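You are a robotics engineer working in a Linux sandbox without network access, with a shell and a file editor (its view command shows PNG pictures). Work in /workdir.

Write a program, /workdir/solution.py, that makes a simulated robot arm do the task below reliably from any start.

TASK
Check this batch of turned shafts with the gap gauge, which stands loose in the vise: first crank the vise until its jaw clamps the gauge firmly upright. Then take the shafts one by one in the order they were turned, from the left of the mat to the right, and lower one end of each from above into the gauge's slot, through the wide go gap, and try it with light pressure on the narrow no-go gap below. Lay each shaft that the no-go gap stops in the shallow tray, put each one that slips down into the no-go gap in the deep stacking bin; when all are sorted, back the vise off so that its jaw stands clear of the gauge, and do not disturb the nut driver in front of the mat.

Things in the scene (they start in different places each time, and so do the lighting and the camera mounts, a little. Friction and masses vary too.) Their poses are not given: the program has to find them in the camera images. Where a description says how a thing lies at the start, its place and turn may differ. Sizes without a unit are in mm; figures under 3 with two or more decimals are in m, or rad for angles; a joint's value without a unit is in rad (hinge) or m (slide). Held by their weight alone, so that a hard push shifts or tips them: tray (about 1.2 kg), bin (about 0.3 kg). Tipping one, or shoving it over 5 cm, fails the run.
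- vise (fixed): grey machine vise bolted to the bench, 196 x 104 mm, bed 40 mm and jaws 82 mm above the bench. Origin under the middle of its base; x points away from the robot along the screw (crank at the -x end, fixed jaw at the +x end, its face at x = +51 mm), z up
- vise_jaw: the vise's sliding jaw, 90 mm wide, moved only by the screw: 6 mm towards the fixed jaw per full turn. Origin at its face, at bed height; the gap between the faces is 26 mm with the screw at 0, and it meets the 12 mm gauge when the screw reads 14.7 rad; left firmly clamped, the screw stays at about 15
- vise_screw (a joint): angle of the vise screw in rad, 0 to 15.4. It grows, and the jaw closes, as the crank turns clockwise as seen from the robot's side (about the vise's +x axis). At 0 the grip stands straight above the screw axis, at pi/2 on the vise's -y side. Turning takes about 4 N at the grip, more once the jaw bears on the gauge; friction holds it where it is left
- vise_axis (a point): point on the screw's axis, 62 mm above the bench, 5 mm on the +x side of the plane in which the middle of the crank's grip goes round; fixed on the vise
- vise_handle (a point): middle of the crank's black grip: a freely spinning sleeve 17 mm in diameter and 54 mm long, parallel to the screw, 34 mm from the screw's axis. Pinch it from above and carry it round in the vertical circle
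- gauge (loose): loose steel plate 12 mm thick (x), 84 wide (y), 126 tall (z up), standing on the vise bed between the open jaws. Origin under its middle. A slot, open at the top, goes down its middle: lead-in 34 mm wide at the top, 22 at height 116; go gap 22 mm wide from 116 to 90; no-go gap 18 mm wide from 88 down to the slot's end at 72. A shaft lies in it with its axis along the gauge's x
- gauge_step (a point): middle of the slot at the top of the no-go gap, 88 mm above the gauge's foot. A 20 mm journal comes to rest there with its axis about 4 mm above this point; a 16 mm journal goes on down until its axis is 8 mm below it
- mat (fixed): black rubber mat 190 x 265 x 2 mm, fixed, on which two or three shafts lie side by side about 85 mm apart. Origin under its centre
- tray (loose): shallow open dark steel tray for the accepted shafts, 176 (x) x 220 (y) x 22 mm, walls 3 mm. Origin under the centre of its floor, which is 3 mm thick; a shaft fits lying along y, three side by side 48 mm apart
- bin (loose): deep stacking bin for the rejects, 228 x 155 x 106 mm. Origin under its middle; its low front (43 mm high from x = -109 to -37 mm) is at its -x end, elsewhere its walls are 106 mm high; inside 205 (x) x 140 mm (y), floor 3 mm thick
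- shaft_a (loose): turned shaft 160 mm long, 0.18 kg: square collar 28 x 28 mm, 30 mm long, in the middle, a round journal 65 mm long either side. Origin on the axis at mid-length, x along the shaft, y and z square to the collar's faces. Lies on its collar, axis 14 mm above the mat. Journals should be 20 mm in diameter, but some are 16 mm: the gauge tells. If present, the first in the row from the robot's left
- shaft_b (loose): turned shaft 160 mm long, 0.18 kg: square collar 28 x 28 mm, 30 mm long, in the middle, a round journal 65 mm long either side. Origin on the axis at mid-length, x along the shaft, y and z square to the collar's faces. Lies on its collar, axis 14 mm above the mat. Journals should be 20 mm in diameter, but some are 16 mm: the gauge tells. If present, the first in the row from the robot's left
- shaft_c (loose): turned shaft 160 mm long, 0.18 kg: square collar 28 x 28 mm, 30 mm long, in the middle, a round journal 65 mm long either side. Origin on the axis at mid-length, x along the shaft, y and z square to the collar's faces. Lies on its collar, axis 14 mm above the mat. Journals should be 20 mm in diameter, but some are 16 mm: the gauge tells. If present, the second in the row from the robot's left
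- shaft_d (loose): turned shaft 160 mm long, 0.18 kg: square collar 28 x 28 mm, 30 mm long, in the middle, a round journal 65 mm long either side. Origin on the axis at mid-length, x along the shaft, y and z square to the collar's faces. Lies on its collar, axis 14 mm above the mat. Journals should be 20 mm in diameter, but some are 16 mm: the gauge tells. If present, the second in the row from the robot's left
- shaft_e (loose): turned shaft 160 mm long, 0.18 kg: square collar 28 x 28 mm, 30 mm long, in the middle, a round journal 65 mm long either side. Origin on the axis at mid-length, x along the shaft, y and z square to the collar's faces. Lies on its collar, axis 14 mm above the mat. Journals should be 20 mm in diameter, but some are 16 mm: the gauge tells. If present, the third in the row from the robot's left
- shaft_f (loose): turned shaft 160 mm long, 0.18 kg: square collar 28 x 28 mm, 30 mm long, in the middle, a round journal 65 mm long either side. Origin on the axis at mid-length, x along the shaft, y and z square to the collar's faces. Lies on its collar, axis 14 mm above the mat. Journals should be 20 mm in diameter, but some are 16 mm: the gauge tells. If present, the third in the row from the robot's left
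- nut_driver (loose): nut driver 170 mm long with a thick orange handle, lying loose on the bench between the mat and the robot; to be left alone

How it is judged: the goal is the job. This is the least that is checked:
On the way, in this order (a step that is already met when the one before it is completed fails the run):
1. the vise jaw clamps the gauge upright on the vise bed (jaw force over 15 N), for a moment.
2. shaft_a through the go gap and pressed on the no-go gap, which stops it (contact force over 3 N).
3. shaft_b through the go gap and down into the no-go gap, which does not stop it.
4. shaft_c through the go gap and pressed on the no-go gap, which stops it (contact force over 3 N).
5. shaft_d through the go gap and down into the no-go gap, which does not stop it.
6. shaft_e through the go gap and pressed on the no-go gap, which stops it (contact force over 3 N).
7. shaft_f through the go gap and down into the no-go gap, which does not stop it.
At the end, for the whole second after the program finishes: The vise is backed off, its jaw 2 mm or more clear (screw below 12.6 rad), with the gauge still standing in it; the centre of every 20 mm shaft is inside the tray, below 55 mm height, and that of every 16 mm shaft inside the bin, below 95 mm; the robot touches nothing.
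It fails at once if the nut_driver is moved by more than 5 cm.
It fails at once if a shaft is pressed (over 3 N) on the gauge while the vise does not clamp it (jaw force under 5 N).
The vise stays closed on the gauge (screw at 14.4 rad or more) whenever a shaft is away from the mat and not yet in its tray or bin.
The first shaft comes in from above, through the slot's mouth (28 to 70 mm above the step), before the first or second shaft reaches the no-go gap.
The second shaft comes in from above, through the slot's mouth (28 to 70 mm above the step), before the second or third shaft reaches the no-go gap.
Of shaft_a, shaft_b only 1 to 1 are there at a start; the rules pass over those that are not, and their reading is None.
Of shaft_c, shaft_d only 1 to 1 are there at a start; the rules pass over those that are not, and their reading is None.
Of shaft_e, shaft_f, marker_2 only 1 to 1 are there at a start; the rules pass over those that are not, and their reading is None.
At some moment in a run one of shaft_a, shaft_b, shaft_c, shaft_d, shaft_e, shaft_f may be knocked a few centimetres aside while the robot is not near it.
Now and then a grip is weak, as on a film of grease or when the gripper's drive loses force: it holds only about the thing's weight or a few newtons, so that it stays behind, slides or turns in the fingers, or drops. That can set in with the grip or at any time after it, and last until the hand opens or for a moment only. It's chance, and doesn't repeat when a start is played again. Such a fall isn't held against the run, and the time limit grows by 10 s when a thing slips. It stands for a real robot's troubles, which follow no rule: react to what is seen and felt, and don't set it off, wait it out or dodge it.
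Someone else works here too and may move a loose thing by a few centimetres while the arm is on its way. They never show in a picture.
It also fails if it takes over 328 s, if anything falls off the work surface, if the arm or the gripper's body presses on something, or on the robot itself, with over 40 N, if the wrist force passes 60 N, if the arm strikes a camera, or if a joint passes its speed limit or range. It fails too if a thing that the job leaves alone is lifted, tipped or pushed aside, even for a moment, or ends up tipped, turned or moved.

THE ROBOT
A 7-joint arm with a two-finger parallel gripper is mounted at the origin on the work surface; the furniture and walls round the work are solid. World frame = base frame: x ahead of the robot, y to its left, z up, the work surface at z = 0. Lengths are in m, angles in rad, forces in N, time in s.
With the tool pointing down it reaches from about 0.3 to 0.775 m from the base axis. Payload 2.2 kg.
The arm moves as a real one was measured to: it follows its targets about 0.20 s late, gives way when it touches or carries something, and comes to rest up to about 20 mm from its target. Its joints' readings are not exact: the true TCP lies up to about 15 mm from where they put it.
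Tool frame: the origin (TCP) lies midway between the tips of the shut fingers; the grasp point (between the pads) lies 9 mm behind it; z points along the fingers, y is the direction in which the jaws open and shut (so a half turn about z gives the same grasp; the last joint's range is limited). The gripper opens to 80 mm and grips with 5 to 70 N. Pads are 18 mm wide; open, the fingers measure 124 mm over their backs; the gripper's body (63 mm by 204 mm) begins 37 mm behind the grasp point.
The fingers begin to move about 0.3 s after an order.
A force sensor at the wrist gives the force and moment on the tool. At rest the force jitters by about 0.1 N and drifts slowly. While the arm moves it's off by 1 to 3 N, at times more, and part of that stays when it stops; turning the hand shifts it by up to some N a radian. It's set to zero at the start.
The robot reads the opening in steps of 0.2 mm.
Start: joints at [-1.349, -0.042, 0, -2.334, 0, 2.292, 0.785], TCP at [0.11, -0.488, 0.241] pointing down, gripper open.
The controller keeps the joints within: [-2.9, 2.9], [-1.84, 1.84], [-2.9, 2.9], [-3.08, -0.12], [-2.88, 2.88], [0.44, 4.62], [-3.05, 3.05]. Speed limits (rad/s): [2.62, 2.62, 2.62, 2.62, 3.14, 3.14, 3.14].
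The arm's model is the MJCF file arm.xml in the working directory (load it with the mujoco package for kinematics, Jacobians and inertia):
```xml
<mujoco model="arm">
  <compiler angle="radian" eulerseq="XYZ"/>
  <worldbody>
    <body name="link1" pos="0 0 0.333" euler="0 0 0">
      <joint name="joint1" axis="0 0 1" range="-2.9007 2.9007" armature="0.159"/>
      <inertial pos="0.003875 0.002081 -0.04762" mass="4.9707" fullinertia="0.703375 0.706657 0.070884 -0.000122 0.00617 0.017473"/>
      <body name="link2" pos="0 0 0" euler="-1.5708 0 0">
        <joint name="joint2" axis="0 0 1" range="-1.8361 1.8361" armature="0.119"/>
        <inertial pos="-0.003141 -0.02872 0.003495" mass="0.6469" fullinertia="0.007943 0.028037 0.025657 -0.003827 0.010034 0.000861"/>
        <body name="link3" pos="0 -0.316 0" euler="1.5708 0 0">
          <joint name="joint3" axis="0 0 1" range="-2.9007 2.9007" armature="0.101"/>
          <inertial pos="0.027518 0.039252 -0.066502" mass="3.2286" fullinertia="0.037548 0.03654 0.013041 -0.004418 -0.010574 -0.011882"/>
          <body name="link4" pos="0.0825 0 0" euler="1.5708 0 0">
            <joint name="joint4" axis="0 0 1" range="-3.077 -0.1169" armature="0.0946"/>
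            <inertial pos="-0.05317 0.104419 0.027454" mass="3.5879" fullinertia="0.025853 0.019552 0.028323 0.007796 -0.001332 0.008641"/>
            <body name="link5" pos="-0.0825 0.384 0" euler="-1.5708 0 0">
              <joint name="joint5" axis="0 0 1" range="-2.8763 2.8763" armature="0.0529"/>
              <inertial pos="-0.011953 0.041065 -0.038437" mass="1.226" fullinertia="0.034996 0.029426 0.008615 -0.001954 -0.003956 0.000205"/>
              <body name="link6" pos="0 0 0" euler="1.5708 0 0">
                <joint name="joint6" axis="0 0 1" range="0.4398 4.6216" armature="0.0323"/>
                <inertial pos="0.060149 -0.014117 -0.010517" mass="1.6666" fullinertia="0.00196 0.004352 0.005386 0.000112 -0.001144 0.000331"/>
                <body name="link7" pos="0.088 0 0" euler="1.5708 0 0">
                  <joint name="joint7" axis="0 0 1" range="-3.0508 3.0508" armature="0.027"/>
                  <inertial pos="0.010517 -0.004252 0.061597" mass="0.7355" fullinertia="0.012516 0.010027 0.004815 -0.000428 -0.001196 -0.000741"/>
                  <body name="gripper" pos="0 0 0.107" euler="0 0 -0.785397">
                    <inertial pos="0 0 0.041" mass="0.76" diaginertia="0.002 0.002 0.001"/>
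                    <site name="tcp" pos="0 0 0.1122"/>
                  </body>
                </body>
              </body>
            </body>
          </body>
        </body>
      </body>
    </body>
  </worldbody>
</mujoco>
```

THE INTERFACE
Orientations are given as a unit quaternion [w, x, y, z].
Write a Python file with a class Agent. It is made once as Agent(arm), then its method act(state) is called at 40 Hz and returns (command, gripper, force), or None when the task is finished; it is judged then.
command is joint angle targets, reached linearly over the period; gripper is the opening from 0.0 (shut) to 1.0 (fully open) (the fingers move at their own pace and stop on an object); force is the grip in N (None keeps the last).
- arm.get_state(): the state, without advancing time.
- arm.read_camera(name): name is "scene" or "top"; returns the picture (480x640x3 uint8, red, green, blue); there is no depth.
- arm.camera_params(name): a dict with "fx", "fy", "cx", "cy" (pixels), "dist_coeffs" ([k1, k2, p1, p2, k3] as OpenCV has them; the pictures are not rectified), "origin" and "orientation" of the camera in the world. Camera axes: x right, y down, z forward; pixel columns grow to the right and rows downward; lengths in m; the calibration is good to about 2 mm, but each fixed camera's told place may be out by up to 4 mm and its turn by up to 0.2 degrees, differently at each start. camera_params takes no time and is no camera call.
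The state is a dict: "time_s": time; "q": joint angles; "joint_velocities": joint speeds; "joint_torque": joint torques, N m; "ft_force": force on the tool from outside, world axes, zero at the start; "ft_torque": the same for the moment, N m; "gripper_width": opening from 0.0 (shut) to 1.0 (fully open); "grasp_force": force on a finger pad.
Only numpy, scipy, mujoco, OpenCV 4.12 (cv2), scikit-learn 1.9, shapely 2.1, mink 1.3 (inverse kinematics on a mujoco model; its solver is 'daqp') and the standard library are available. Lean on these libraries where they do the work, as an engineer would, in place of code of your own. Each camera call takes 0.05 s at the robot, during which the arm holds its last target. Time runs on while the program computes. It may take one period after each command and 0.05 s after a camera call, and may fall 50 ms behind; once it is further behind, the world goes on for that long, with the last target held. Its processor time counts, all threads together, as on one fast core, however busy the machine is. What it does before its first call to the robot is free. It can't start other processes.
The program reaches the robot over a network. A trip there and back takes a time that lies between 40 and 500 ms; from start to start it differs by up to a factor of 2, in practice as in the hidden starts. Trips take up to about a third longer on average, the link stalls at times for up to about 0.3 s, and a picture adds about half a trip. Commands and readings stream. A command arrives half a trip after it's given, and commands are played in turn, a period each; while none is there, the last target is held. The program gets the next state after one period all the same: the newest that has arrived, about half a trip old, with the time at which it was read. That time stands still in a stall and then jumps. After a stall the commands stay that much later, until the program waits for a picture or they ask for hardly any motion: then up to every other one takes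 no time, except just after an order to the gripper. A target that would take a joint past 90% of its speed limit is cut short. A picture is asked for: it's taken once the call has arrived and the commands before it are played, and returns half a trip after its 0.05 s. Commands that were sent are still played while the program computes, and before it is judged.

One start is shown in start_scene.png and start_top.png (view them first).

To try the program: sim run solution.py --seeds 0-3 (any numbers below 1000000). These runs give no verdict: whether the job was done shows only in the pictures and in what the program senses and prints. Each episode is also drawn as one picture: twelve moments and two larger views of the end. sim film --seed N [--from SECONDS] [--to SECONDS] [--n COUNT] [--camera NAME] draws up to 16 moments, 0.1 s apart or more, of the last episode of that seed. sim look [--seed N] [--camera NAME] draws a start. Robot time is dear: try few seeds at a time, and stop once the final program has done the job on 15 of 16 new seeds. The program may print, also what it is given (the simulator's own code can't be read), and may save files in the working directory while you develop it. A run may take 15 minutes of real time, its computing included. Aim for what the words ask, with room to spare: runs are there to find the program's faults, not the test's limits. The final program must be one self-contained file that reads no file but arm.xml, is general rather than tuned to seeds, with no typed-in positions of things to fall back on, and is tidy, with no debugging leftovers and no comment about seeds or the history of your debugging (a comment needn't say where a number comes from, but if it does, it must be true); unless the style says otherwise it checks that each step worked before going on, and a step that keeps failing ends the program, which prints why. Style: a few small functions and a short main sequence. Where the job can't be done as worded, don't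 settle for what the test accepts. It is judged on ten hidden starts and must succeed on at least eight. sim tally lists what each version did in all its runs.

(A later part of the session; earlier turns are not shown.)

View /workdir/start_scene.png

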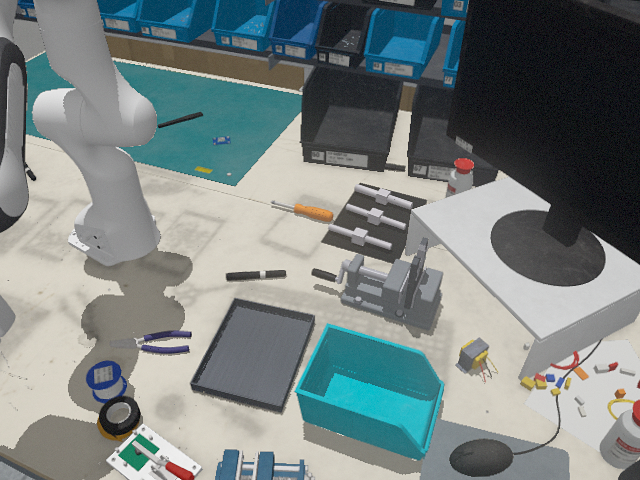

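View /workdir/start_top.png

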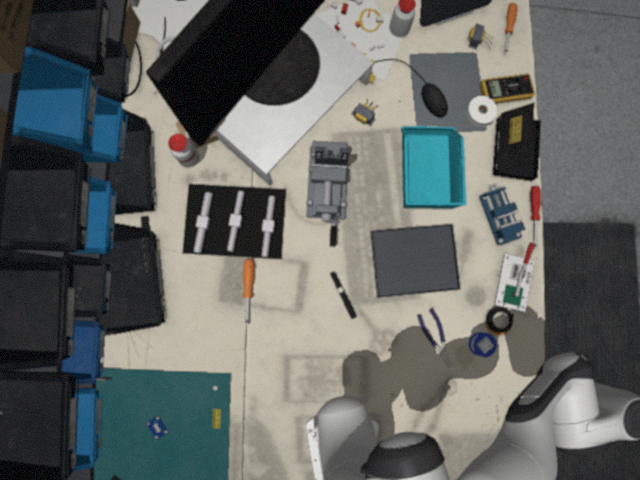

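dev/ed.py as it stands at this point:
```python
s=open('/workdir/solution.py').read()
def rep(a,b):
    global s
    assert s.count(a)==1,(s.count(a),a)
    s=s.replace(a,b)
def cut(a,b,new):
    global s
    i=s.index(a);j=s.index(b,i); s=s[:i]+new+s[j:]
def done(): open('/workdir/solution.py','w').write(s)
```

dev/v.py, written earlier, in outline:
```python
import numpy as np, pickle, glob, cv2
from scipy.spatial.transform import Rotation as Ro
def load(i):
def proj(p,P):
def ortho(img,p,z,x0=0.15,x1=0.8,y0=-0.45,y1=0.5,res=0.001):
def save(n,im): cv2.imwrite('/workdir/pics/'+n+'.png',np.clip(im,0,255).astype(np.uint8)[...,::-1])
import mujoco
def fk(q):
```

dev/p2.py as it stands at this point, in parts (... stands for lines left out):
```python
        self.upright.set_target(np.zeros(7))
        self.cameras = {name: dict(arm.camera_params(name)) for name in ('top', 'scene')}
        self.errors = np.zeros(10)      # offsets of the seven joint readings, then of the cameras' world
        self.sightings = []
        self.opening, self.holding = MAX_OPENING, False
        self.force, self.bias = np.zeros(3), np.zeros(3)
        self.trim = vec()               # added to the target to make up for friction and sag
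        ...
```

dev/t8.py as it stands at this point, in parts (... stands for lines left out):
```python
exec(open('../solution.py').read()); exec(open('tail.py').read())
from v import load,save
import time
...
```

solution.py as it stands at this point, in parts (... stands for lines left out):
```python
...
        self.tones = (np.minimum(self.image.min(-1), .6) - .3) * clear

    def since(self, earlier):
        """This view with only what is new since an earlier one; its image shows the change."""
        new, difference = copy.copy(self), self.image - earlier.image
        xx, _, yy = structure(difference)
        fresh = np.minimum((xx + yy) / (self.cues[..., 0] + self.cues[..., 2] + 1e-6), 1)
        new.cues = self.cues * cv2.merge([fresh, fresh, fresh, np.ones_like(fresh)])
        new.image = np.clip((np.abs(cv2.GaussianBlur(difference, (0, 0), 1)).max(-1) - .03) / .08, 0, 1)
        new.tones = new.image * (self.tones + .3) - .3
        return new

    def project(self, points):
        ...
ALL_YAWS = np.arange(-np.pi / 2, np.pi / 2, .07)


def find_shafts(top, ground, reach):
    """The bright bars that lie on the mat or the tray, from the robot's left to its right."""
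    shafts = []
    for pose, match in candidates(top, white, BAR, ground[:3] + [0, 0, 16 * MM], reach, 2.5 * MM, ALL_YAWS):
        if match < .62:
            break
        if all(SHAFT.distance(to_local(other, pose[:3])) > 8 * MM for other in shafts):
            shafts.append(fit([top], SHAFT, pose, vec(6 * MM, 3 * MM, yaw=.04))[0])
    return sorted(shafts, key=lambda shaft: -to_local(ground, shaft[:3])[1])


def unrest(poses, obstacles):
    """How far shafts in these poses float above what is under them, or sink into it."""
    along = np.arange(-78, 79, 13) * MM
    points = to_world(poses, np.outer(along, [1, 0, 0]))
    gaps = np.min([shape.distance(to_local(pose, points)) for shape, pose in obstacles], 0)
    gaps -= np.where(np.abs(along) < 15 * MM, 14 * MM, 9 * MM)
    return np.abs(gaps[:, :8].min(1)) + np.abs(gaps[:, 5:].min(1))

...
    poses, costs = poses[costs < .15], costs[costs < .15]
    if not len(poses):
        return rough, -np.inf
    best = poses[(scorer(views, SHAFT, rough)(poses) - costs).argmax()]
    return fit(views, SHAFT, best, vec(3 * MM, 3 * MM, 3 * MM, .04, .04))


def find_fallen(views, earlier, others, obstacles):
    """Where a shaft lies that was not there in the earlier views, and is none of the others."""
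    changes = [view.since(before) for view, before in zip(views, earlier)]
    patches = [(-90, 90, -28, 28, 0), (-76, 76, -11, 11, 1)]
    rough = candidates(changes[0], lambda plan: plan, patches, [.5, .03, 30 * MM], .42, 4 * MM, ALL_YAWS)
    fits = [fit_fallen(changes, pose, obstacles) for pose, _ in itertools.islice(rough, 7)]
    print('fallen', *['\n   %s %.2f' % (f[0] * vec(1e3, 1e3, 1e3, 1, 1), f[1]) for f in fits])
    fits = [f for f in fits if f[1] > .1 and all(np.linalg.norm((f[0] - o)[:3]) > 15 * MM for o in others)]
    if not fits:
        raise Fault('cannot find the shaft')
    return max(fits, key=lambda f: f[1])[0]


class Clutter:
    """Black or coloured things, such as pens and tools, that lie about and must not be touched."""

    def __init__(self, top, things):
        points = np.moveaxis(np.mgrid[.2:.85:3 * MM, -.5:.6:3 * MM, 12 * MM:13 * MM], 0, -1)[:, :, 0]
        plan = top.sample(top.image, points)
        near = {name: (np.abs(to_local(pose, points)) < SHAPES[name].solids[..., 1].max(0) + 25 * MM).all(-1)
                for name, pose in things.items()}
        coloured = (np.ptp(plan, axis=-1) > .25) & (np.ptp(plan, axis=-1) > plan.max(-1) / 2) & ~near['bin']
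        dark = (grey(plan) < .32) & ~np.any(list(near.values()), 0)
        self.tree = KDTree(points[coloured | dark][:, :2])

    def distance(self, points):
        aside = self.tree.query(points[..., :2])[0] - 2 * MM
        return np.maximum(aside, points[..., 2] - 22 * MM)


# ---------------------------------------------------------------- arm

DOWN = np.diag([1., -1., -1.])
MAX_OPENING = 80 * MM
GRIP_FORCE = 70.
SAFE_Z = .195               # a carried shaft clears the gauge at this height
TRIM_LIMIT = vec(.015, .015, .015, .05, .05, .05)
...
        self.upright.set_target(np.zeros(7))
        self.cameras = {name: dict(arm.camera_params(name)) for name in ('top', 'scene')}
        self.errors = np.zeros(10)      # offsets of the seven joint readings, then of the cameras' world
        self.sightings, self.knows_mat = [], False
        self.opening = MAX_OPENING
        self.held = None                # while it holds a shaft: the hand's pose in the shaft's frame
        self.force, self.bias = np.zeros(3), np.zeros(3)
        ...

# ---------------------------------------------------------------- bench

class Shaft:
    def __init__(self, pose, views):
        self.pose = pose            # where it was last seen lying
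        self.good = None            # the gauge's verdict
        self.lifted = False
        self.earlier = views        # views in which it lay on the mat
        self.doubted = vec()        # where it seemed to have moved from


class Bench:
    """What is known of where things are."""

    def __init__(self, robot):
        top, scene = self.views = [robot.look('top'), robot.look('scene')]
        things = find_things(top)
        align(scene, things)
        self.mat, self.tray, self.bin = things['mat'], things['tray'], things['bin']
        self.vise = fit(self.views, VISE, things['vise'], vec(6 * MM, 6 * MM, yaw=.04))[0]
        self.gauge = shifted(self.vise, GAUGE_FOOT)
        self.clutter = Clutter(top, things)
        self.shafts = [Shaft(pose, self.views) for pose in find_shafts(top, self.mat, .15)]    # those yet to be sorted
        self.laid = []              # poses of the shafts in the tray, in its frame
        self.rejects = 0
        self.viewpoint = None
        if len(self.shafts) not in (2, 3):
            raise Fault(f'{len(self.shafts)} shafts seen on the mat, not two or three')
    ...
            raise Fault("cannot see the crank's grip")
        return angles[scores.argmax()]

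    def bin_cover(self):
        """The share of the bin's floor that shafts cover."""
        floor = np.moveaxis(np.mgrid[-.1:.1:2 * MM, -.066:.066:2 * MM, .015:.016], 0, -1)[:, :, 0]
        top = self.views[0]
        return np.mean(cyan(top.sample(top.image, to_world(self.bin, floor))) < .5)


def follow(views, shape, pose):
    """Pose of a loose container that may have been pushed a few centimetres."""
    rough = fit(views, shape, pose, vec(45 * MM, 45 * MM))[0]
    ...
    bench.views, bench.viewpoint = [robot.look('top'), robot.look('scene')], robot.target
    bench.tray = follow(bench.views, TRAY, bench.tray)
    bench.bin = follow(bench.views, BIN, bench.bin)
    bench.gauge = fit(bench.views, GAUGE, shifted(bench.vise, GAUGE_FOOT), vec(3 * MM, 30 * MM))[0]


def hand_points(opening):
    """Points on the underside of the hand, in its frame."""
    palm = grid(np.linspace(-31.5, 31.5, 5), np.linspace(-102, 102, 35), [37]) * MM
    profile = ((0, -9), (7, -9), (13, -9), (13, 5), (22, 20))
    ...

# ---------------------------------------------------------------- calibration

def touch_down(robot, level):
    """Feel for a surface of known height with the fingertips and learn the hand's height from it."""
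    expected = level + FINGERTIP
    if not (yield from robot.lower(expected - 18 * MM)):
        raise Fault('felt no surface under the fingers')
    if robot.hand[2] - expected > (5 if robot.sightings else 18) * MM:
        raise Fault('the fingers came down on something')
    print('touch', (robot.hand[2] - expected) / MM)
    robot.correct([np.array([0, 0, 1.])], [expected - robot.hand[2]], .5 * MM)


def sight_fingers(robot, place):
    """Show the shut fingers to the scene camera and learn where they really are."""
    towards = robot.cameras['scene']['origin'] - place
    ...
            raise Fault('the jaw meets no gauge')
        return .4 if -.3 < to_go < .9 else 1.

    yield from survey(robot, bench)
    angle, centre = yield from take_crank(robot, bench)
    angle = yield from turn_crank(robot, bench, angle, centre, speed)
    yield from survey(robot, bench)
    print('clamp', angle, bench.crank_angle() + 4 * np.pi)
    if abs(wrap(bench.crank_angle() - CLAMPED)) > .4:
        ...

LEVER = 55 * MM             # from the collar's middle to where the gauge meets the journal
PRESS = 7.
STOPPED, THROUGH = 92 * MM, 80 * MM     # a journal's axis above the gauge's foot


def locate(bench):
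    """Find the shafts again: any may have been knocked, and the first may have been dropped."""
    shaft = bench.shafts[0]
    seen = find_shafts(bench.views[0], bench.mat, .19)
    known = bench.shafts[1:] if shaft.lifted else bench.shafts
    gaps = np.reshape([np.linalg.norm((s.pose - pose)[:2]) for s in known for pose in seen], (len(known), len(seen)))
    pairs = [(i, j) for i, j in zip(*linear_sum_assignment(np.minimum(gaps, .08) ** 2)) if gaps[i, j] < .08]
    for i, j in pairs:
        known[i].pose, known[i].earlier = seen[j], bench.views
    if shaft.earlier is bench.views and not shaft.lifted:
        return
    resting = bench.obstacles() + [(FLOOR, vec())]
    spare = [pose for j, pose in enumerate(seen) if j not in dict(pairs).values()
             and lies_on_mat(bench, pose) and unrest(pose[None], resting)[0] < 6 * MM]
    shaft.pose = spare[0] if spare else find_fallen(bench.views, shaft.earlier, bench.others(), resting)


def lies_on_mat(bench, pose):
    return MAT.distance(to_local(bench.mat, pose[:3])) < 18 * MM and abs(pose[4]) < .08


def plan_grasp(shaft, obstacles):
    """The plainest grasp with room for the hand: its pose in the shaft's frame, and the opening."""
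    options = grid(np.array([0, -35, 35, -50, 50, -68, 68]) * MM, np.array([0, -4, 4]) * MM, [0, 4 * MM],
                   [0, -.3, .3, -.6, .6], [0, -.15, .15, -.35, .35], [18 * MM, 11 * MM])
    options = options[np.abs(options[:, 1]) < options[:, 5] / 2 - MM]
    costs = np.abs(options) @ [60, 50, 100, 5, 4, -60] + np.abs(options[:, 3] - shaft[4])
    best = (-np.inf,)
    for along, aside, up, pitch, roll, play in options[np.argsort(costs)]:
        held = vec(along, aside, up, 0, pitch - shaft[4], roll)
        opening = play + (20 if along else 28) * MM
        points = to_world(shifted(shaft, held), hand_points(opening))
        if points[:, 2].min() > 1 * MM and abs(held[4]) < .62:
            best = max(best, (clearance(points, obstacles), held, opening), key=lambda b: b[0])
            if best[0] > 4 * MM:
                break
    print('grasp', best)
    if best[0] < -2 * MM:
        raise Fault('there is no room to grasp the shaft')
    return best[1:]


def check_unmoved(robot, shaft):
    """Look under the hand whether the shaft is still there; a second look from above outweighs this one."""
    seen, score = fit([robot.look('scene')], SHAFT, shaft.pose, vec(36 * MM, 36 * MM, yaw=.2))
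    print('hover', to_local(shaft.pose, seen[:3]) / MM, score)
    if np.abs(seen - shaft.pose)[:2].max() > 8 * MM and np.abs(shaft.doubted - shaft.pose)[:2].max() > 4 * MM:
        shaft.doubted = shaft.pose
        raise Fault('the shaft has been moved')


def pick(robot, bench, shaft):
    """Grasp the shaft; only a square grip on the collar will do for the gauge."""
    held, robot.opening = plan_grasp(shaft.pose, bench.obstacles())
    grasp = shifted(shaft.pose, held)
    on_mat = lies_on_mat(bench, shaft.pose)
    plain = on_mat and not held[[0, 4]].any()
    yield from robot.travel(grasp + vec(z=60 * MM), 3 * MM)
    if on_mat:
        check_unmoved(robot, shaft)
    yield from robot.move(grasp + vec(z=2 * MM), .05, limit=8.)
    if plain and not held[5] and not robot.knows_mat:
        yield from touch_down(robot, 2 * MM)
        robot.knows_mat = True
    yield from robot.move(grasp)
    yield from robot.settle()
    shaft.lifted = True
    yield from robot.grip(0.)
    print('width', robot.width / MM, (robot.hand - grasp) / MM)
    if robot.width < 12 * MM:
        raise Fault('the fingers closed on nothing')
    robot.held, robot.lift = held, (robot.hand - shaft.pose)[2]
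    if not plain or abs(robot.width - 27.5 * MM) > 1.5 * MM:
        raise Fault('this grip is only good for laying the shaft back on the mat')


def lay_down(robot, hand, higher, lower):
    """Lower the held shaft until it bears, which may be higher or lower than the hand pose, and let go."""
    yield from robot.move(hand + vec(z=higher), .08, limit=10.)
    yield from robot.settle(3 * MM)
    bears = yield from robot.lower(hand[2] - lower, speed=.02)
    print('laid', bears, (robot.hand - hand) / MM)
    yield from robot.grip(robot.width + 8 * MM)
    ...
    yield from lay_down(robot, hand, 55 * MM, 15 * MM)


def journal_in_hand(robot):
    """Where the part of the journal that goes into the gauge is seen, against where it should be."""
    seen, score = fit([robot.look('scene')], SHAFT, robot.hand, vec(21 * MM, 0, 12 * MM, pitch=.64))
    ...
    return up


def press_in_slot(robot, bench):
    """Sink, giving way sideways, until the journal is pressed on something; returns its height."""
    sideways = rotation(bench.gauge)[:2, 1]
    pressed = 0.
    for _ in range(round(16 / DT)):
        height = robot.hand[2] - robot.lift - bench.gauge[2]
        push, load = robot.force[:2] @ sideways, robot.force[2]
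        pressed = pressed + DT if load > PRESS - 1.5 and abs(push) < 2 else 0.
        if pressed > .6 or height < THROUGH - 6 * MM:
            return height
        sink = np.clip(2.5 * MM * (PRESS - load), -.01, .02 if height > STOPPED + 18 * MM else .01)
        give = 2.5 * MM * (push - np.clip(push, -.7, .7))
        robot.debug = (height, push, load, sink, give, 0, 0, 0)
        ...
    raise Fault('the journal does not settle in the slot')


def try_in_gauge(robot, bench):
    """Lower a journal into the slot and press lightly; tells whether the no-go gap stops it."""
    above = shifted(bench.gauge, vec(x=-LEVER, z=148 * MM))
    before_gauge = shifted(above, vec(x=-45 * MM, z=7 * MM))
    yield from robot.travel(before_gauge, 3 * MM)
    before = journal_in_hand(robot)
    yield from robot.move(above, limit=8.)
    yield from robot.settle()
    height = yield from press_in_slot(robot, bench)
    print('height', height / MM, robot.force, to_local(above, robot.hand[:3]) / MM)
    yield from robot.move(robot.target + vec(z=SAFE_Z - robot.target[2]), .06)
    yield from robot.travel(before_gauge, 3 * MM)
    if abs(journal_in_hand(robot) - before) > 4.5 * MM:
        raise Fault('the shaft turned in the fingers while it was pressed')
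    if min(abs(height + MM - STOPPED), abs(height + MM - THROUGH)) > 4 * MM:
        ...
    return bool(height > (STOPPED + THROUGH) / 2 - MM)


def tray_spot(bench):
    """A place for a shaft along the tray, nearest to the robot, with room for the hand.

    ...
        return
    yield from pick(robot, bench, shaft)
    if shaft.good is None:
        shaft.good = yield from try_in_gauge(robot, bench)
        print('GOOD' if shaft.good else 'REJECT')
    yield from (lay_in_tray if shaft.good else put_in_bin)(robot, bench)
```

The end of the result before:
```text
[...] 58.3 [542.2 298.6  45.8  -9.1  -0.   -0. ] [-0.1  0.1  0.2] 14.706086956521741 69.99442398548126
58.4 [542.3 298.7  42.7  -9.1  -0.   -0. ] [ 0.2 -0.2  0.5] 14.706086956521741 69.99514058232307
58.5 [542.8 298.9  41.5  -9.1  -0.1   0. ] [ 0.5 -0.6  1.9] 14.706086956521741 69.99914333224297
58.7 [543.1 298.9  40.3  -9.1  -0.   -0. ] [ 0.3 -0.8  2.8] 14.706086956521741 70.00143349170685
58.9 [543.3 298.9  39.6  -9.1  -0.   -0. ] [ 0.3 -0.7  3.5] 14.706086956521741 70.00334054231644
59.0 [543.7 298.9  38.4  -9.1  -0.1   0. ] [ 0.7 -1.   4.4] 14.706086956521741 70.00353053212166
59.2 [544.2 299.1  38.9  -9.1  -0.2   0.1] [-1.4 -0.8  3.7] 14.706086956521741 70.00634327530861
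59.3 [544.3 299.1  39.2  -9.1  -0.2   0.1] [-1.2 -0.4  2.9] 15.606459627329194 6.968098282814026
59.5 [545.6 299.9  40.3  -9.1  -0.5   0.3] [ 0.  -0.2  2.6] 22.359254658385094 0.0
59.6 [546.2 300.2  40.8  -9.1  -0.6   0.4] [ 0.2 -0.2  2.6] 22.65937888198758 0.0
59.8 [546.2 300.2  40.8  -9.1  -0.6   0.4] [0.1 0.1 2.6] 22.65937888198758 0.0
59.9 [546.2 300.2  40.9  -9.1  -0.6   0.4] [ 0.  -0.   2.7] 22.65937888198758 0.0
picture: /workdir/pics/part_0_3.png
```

View /workdir/pics/part_0_3.png

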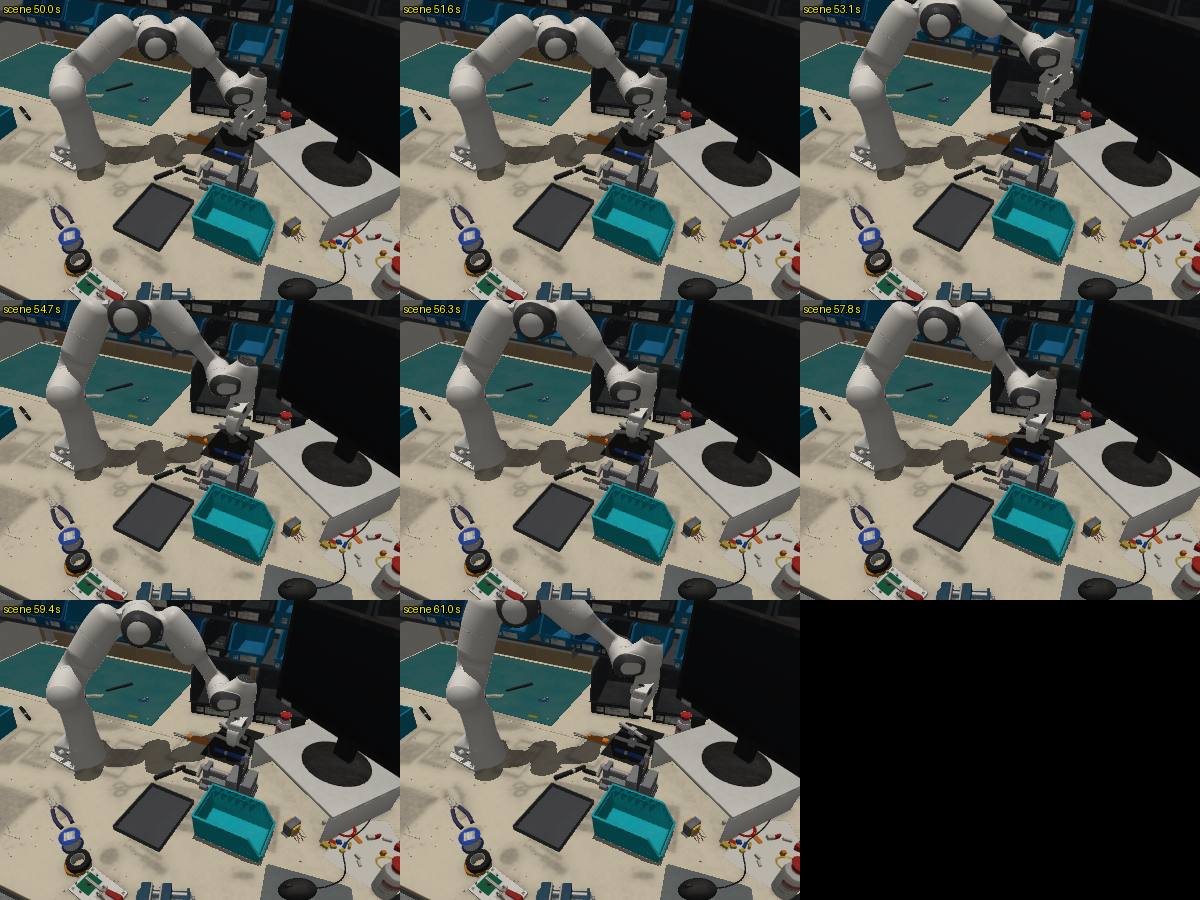

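```bash
cd /workdir/dev; python - <<'E'
from ed import *
cut("        new.image = np.clip(","        return new",'''        changed = np.clip((np.abs(cv2.GaussianBlur(difference, (0, 0), 1)).max(-1) - .03) / .08, 0, 1)
        new.image = changed * np.clip(self.tones / .15, 0, 1) * earlier.cues[..., 3]
        new.tones = (changed * (self.tones + .3) - .3) * self.cues[..., 3]
''')
rep("its image shows the change.","its image shows what is new and bright.")
cut("def find_shafts","def unrest",'''def find_shafts(top, ground, reach):
    """The bright bars that lie on the mat or in the tray, from the robot's left to its right."""
    shafts = []
    for pose, match in candidates(top, white, BAR, ground[:3] + [0, 0, 16 * MM], reach, 2.5 * MM, ALL_YAWS):
        if match < .5:
            break
        pose, score = fit([top], SHAFT, pose, vec(12 * MM, 3 * MM, yaw=.04))
        if match + score > 1 and is_new(pose, shafts):
            shafts.append(pose)
    return sorted(shafts, key=lambda shaft: -to_local(ground, shaft[:3])[1])


def is_new(pose, shafts):
    return all(SHAFT.distance(to_local(other, pose[:3])) > 4 * MM for other in shafts)


''')
cut("    best = poses[(scorer(views, SHAFT, rough)","class Clutter",'''    best = poses[(scorer(views, SHAFT, rough)(poses) - costs).argmax()]
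    best, score = fit(views, SHAFT, best, vec(3 * MM, 3 * MM, 3 * MM, .04, .04))
    if best[2] < 21 * MM and abs(best[4]) < .1:
        best = fit(views[:1], SHAFT, at_height(best, 15 * MM) * [1, 1, 1, 1, 0, 0], vec(3 * MM, 3 * MM, yaw=.04))[0]
    return best, score


def find_fallen(views, earlier, is_wanted, obstacles):
    """The likeliest pose of a shaft that was not there in the earlier views, or None."""
    changes = [view.since(before) for view, before in zip(views, earlier)]
    patches = [(-90, 90, -26, 26, 0), (-76, 76, -10, 10, 1)]
    rough = candidates(changes[0], lambda plan: plan, patches, [.5, .03, 30 * MM], .42, 4 * MM, ALL_YAWS)
    wanted = (pose for pose, _ in itertools.islice(rough, 40) if is_wanted(pose))
    fits = [fit_fallen(changes, pose, obstacles) for pose in itertools.islice(wanted, 4)]
    print('fallen', *['\\n   %s %.2f' % (f[0] * vec(1e3, 1e3, 1e3, 1, 1), f[1]) for f in fits])
    return max((f for f in fits if f[1] > .1 and is_wanted(f[0])), key=lambda f: f[1], default=[None])[0]


''')
cut("class Clutter","# ---------------------------------------------------------------- arm",'''class Clutter:
    """What else is about: pens and tools are taken as low, large black or white things as tall."""

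    def __init__(self, top, things):
        points = np.moveaxis(np.mgrid[.2:.85:3 * MM, -.5:.65:3 * MM, 12 * MM:13 * MM], 0, -1)[:, :, 0]
        plan, clear = top.sample(top.image, points), top.sample(top.cues, points)[..., 3] > .5
        near = {name: (np.abs(to_local(pose, points)) < SHAPES[name].solids[..., 1].max(0) + 25 * MM).all(-1)
                for name, pose in things.items()}
        elsewhere = clear & ~np.any(list(near.values()), 0)
        coloured = (np.ptp(plan, axis=-1) > np.maximum(plan.max(-1) / 2, .25)) & ~near['bin']
        black_things = (grey(plan) < .32) & elsewhere
        white_things = (grey(plan) > .75) & (steely(plan) > .35) & elsewhere
        tall = cv2.morphologyEx(np.uint8(black_things | white_things), cv2.MORPH_OPEN, np.ones((11, 11))) > 0
        self.layers = [(KDTree(points[mask][:, :2]), height)
                       for mask, height in ((coloured | black_things, 22 * MM), (tall, 75 * MM))]

    def distance(self, points):
        return np.min([np.maximum(tree.query(points[..., :2])[0] - 3 * MM, points[..., 2] - height)
                       for tree, height in self.layers], 0)


''')
cut("class Shaft:","class Bench",'''class Shaft:
    def __init__(self, pose):
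        self.pose = pose            # where it was last seen lying
        self.good = None            # the gauge's verdict
        self.lifted = False
        self.binned = False         # let go of inside the bin
        self.misses = 0             # grasps that met an obstacle
        self.doubts = {}

    def doubt(self, what, reading, tolerance):
        """Raise the fault, unless a fresh start has given the same reading: then the camera misleads."""
        repeated = np.abs(self.doubts.get(what, np.inf) - reading).max() < tolerance
        self.doubts[what] = reading
        if not repeated:
            raise Fault(what)


''')
rep("Shaft(pose, self.views) for","Shaft(pose) for")
rep("        self.rejects = 0\n","        self.rejects, self.cover = 0, self.bin_cover()\n        self.references = [self.views]  # earlier views against which a dropped shaft shows\n")
cut("    def bin_cover","def follow",'''    def bin_cover(self):
        """The share of the bin's floor that shafts cover, added up over the cameras."""
        floor = np.moveaxis(np.mgrid[-.096:.096:2 * MM, -.064:.064:2 * MM, .015:.016], 0, -1)[:, :, 0]
        return sum(np.mean(cyan(view.sample(view.image, to_world(self.bin, floor))) < .4) for view in self.views)


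''')
rep('''vec(3 * MM, 30 * MM))[0]
''','''vec(3 * MM, 30 * MM))[0]
    bench.clutter = Clutter(bench.views[0], {name: getattr(bench, name) for name in SHAPES})
    if len(bench.references) == 1:
        bench.references.insert(0, bench.views)
''')
cut("def locate(","def lay_down",'''def locate(bench):
    """Find the shafts again: any may have been knocked, the first dropped. Tells if the first is found."""
    resting = bench.obstacles()[:6] + [(FLOOR, vec())]
    laid = [shifted(bench.tray, pose) for pose in bench.laid]
    seen = find_shafts(bench.views[0], bench.mat, .17)

    def is_wanted(pose):
        in_bin = (np.abs(to_local(bench.bin, pose[:3])) < [.1, .07, .09]).all()
        return is_new(pose, seen + laid) and not in_bin

    for earlier in bench.references:
        if len(seen) < len(bench.shafts):
            fallen = find_fallen(bench.views, earlier, is_wanted, resting + [(SHAFT, pose) for pose in seen + laid])
            seen += [] if fallen is None else [fallen]
    costs = [1. if shaft.lifted else np.sum((shaft.pose - pose)[:2] ** 2) for shaft in bench.shafts for pose in seen]
    rows, columns = linear_sum_assignment(np.reshape(costs, (len(bench.shafts), len(seen))))
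    for row, column in zip(rows, columns):
        bench.shafts[row].pose = seen[column]
    return 0 in rows


def plan_grasp(shaft, obstacles, margin):
    """The plainest grasp with room for the hand: its pose in the shaft's frame, and the opening."""
    options = grid(np.array([0, -35, 35, -52, 52, -70, 70]) * MM, [0, -4 * MM, 4 * MM], [0, 5 * MM],
                   [0, -.3, .3, -.6, .6], [0, -.12, .12, -.25, .25, -.4, .4], [20 * MM, 12 * MM])
    costs = np.abs(options) @ [80, 60, 100, 6, 4, -70] + np.abs(options[:, 3] - shaft[4])
    best = (-np.inf, None, None)
    for along, aside, up, pitch, roll, play in options[np.argsort(costs)]:
        held = vec(along, aside, up, 0, pitch - shaft[4], roll)
        opening = play + (18 if along else 28) * MM
        points = to_world(shifted(shaft, held), hand_points(opening))
        if points[:, 2].min() > 2.5 * MM and abs(held[4]) < .62:
            room = min(clearance(points, obstacles), play - 2 * abs(aside))
            best = max(best, (room, held, opening), key=lambda option: option[0])
            if room > margin:
                break
    print('grasp', shaft * 1e3, best[0] / MM, best[1] * 1e3, best[2])
    if best[0] < -8 * MM:
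        raise Fault('there is no room to grasp the shaft')
    return best[1:]


def check_unmoved(robot, shaft):
    """Look under the hand whether the shaft is still where it was."""
    scene = [robot.look('scene')]
    there = fit(scene, SHAFT, shaft.pose, vec(6 * MM, 6 * MM))[1]
    nearby = fit(scene, SHAFT, shaft.pose, vec(36 * MM, 36 * MM, yaw=.16))[1]
    print('hover', there, nearby)
    if there < max(.7 * nearby, .12):
        shaft.doubt('the shaft has been moved', shaft.pose[:2], 4 * MM)


def pick(robot, bench, shaft):
    """Grasp the shaft; only a square grip on the collar will do for going on with it."""
    held, robot.opening = plan_grasp(shaft.pose, bench.obstacles(), (5 + 3 * shaft.misses) * MM)
    grasp = shifted(shaft.pose, held)
    level = shaft.pose[2] < 18 * MM and shaft.pose[4] == 0
    on_mat = level and MAT.distance(to_local(bench.mat, shaft.pose[:3] * [1, 1, 0])) <= 0
    yield from robot.travel(grasp + vec(z=60 * MM), 3 * MM)
    if on_mat:
        check_unmoved(robot, shaft)
    shaft.misses += 1
    yield from robot.move(grasp + vec(z=24 * MM), .06, limit=8.)
    yield from robot.wait(.3, limit=8.)
    if (yield from robot.lower(grasp[2], speed=.02)) and robot.hand[2] > grasp[2] + 4 * MM:
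        raise Fault('the hand came down on something')
    shaft.misses -= 1
    yield from robot.settle()
    shaft.lifted = True
    yield from robot.grip(0.)
    print('width', robot.width / MM, (robot.hand - grasp) / MM)
    if robot.width < 12 * MM:
        raise Fault('the fingers closed on nothing')
    on_edge = 14 * MM * (np.cos(held[5]) + abs(np.sin(held[5])) - 1)
    robot.held = held
    robot.held[2] = robot.hand[2] - shaft.pose[2] - on_edge
    if not level or held[[0, 4]].any() or abs(robot.width - 27.5 * MM) > 1.5 * MM:
        raise Fault('this grip is only good for laying the shaft back on the mat')


''')
rep("        self.sightings, self.knows_mat = [], False\n","        self.sightings = []\n")
rep("robot.hand[2] - robot.lift -","robot.hand[2] - robot.held[2] -")
cut("def journal_in_hand","def press_in_slot",'''def journal_in_hand(robot, bench):
    """How far forward and up from its proper place the journal that goes into the gauge is seen."""
    scene = robot.look('scene').since(bench.views[1])
    seen, score = fit([scene], SHAFT, robot.hand, vec(21 * MM, 0, 12 * MM, pitch=.64))
    ahead = vec(x=LEVER)
    miss = to_local(robot.hand, shifted(seen, ahead)[:3]) - [LEVER, 0, -robot.held[2]]
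    print('inhand', miss / MM, (seen - robot.hand)[4], score)
    return miss[[0, 2]]


''')
rep("def try_in_gauge(robot, bench):","def try_in_gauge(robot, bench, shaft):")
rep("try_in_gauge(robot, bench)\n","try_in_gauge(robot, bench, shaft)\n")
rep('''    before = journal_in_hand(robot)
''','''    before = journal_in_hand(robot, bench)
    if abs(before[0]) > 10 * MM or not -4.5 * MM < before[1] < 9 * MM:
        shaft.doubt('the shaft has shifted in the fingers', before, 3 * MM)
''')
cut("    if abs(journal_in_hand(robot) - before)","def tray_spot",'''    turned = (journal_in_hand(robot, bench) - before)[1]
    if abs(turned) > 4.5 * MM:
        shaft.doubt('the shaft turned in the fingers while it was pressed', np.array([turned, height]), 2 * MM)
    if min(abs(height - STOPPED), abs(height - THROUGH)) > 3.5 * MM:
        raise Fault(f'the journal came to rest at {height / MM:.0f} mm, neither on the no-go gap nor in it')
    return bool(abs(height - STOPPED) < abs(height - THROUGH))


''')
rep("STOPPED, THROUGH = 92 * MM, 80 * MM     # a journal's axis above the gauge's foot","STOPPED, THROUGH = 90 * MM, 78.5 * MM   # a journal's axis above the gauge's foot, less the give under PRESS")
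rep("height < THROUGH - 6 * MM","height < THROUGH - 5 * MM")
rep("height > STOPPED + 18 * MM","height > STOPPED + 16 * MM")
cut("    yield from survey(robot, bench)\n    laid = find","def job",'''

def put_in_bin(robot, bench, shaft):
    """Let go as deep in the bin as its rim lets the hand reach."""
    spot = vec(y=(-18, 18, 0)[bench.rejects] * MM, z=78 * MM)
    yield from robot.travel(shifted(bench.bin, spot + vec(z=80 * MM)), 10 * MM)
    was = bench.bin
    bench.bin = follow([robot.look('top'), robot.look('scene')], BIN, bench.bin)
    print('bin', (bench.bin - was) / MM)
    yield from robot.move(shifted(bench.bin, spot + vec(z=70 * MM)), .1)
    yield from robot.move(shifted(bench.bin, spot), .06, limit=8.)
    yield from robot.settle(5 * MM)
    shaft.binned = True
    yield from robot.grip(44 * MM)


def has_arrived(bench, shaft):
    """Whether one more shaft is seen where the gauge sent this one; notes it if so."""
    if shaft.good:
        laid = find_shafts(bench.views[0], bench.tray, 70 * MM)
        print('in tray', len(laid))
        if len(laid) > len(bench.laid):
            bench.laid = [np.r_[to_local(bench.tray, pose[:3]), (pose - bench.tray)[3:]] for pose in laid]
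            return True
    elif shaft.good is not None:
        cover = bench.bin_cover()
        print('cover', bench.cover, cover)
        if cover > bench.cover + .05 or (shaft.binned and not locate(bench)):   # hidden by the other rejects
            bench.rejects, bench.cover = bench.rejects + 1, cover
            return True
    return False


def sort_shaft(robot, bench):
    """Gauge the first of the remaining shafts and put it away, from whatever state the last try left."""
    shaft = bench.shafts[0]
    if robot.held is not None:
        yield from put_back(robot, bench)
    yield from survey(robot, bench)
    if has_arrived(bench, shaft):
        return
    if not locate(bench):
        raise Fault('cannot find the shaft')
    yield from pick(robot, bench, shaft)
    if shaft.good is None:
        shaft.good = yield from try_in_gauge(robot, bench, shaft)
        print('GOOD' if shaft.good else 'REJECT')
    yield from lay_in_tray(robot, bench) if shaft.good else put_in_bin(robot, bench, shaft)
    yield from survey(robot, bench)
    if not has_arrived(bench, shaft):
        raise Fault('the shaft is not seen where it was put')


''')
rep("    shaft.lifted = True\n","    shaft.lifted, shaft.binned = True, False\n")
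cut("def touch_down","def sight_fingers",'''def touch_down(robot, level):
    """Feel for a surface of known height with the fingertips and learn the hand's height from it."""
    expected = level + FINGERTIP
    if not (yield from robot.lower(expected - 18 * MM)) or robot.hand[2] > expected + 18 * MM:
        raise Fault('the fingers did not come down on the surface')
    print('touch', (robot.hand[2] - expected) / MM)
    robot.correct([np.array([0, 0, 1.])], [expected - robot.hand[2]], .5 * MM)


''')
done()
E
cat > t9.py <<'E'
exec(open('../solution.py').read()); exec(open('tail.py').read())
from v import load,save
ims=[]
class R:
    def look(s,n): return View(d[n][0],dict(d[n+'_p']))
for i in range(32):
    d=load(i); b=Bench(R()); print(i,b.bin_cover(),len(b.shafts),len(find_shafts(b.views[0],b.mat,.17)))
    while b.shafts: plan_grasp(b.shafts[0].pose,b.obstacles(),.005); b.shafts.pop(0)
    im=d['top'][0].copy()
    for (t,h),c in zip(b.clutter.layers,((255,0,255),(255,0,0))):
        P=t.data; uv=b.views[0].project(np.c_[P,P[:,0]*0+.012]).round().astype(int); im[uv[:,1],uv[:,0]]=c
    ims.append(im[90:350,130:500])
save('t',np.vstack([np.hstack(ims[i:i+5]) for i in range(0,30,5)]))
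E
python t9.py | grep -v DIAM | grep -v '\[0. 0. 0. 0. 0. 0.\] 0.048' | sed 's/^ *0.0 //' | tr '\n' '|'
```

View /workdir/pics/t.png

```text
0 0.000 2 2|1 0.000 2 2|2 0.000 2 2|grasp [500.16 403.97  16.   221.2    0.     0.  ] 7.485 [  0.  -4.   0.   0.   0. 120.] 0.048|3 0.000 3 3|grasp [443.92 394.24  16.   227.2    0.     0.  ] 8.199 [ 0. -4.  0.  0.  0.  0.] 0.048|4 0.000 2 2|grasp [520.89 407.34  16.   105.2    0.     0.  ] 6.445 [  0.  -4.   0.   0.   0. 120.] 0.048|5 0.000 2 2|grasp [512.36 423.19  16.   165.2    0.     0.  ] 5.242 [  0.  -4.   0.   0.   0. 120.] 0.048|6 0.000 3 3|7 0.000 3 3|8 0.004 2 2|grasp [482.83 409.57  16.   109.2    0.     0.  ] 5.601 [-52.   0.   5.   0.   0. 250.] 0.038|9 0.000 3 3|10 0.000 3 3|grasp [445.11 409.07  16.   205.2    0.     0.  ] 5.601 [ 52.   0.   5.   0.   0. 250.] 0.038|11 0.000 2 2|12 0.000 2 2|13 0.000 2 2|14 0.000 2 2|15 0.000 3 3|grasp [520.84 423.45  16.    63.2    0.     0.  ] 12.507 [   0.    0.    0.    0. -300.    0.] 0.048|16 0.000 3 3|grasp [508.8 233.9  16.  -90.8   0.    0. ] 5.195 [ -52.    4.    5.    0.    0. -250.] 0.038|17 0.000 3 3|18 0.000 3 3|19 0.000 2 2|20 0.000 3 3|21 0.000 3 3|grasp [509.28 413.29  16.    83.2    0.     0.  ] 6.961 [  0.  -4.   0.   0.   0. 120.] 0.048|22 0.004 3 3|23 0.000 3 3|24 0.036 3 3|grasp [467.75 415.87  16.   375.2    0.     0.  ] 5.015 [-52.  -4.   0.   0.   0.   0.] 0.038|25 0.023 3 3|26 0.000 3 3|27 0.000 2 2|grasp [464.55 424.15  16.   565.2    0.     0.  ] 5.097 [-70.  -4.   0.   0.   0. 120.] 0.038|28 0.000 2 2|grasp [ 529.52  422.61   16.   -248.8     0.      0.  ] 6.458 [ 52.  -4.   0.   0.   0. 120.] 0.038|29 0.000 2 2|grasp [438.16 411.55  16.    27.2    0.     0.  ] 5.983 [ 70.  -4.   5.   0.   0. 250.] 0.038|30 0.000 3 3|grasp [519.83 410.92  16.    47.2    0.     0.  ] 6.888 [  0.  -4.   0.   0.   0. 120.] 0.048|31 0.000 3 3|
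```

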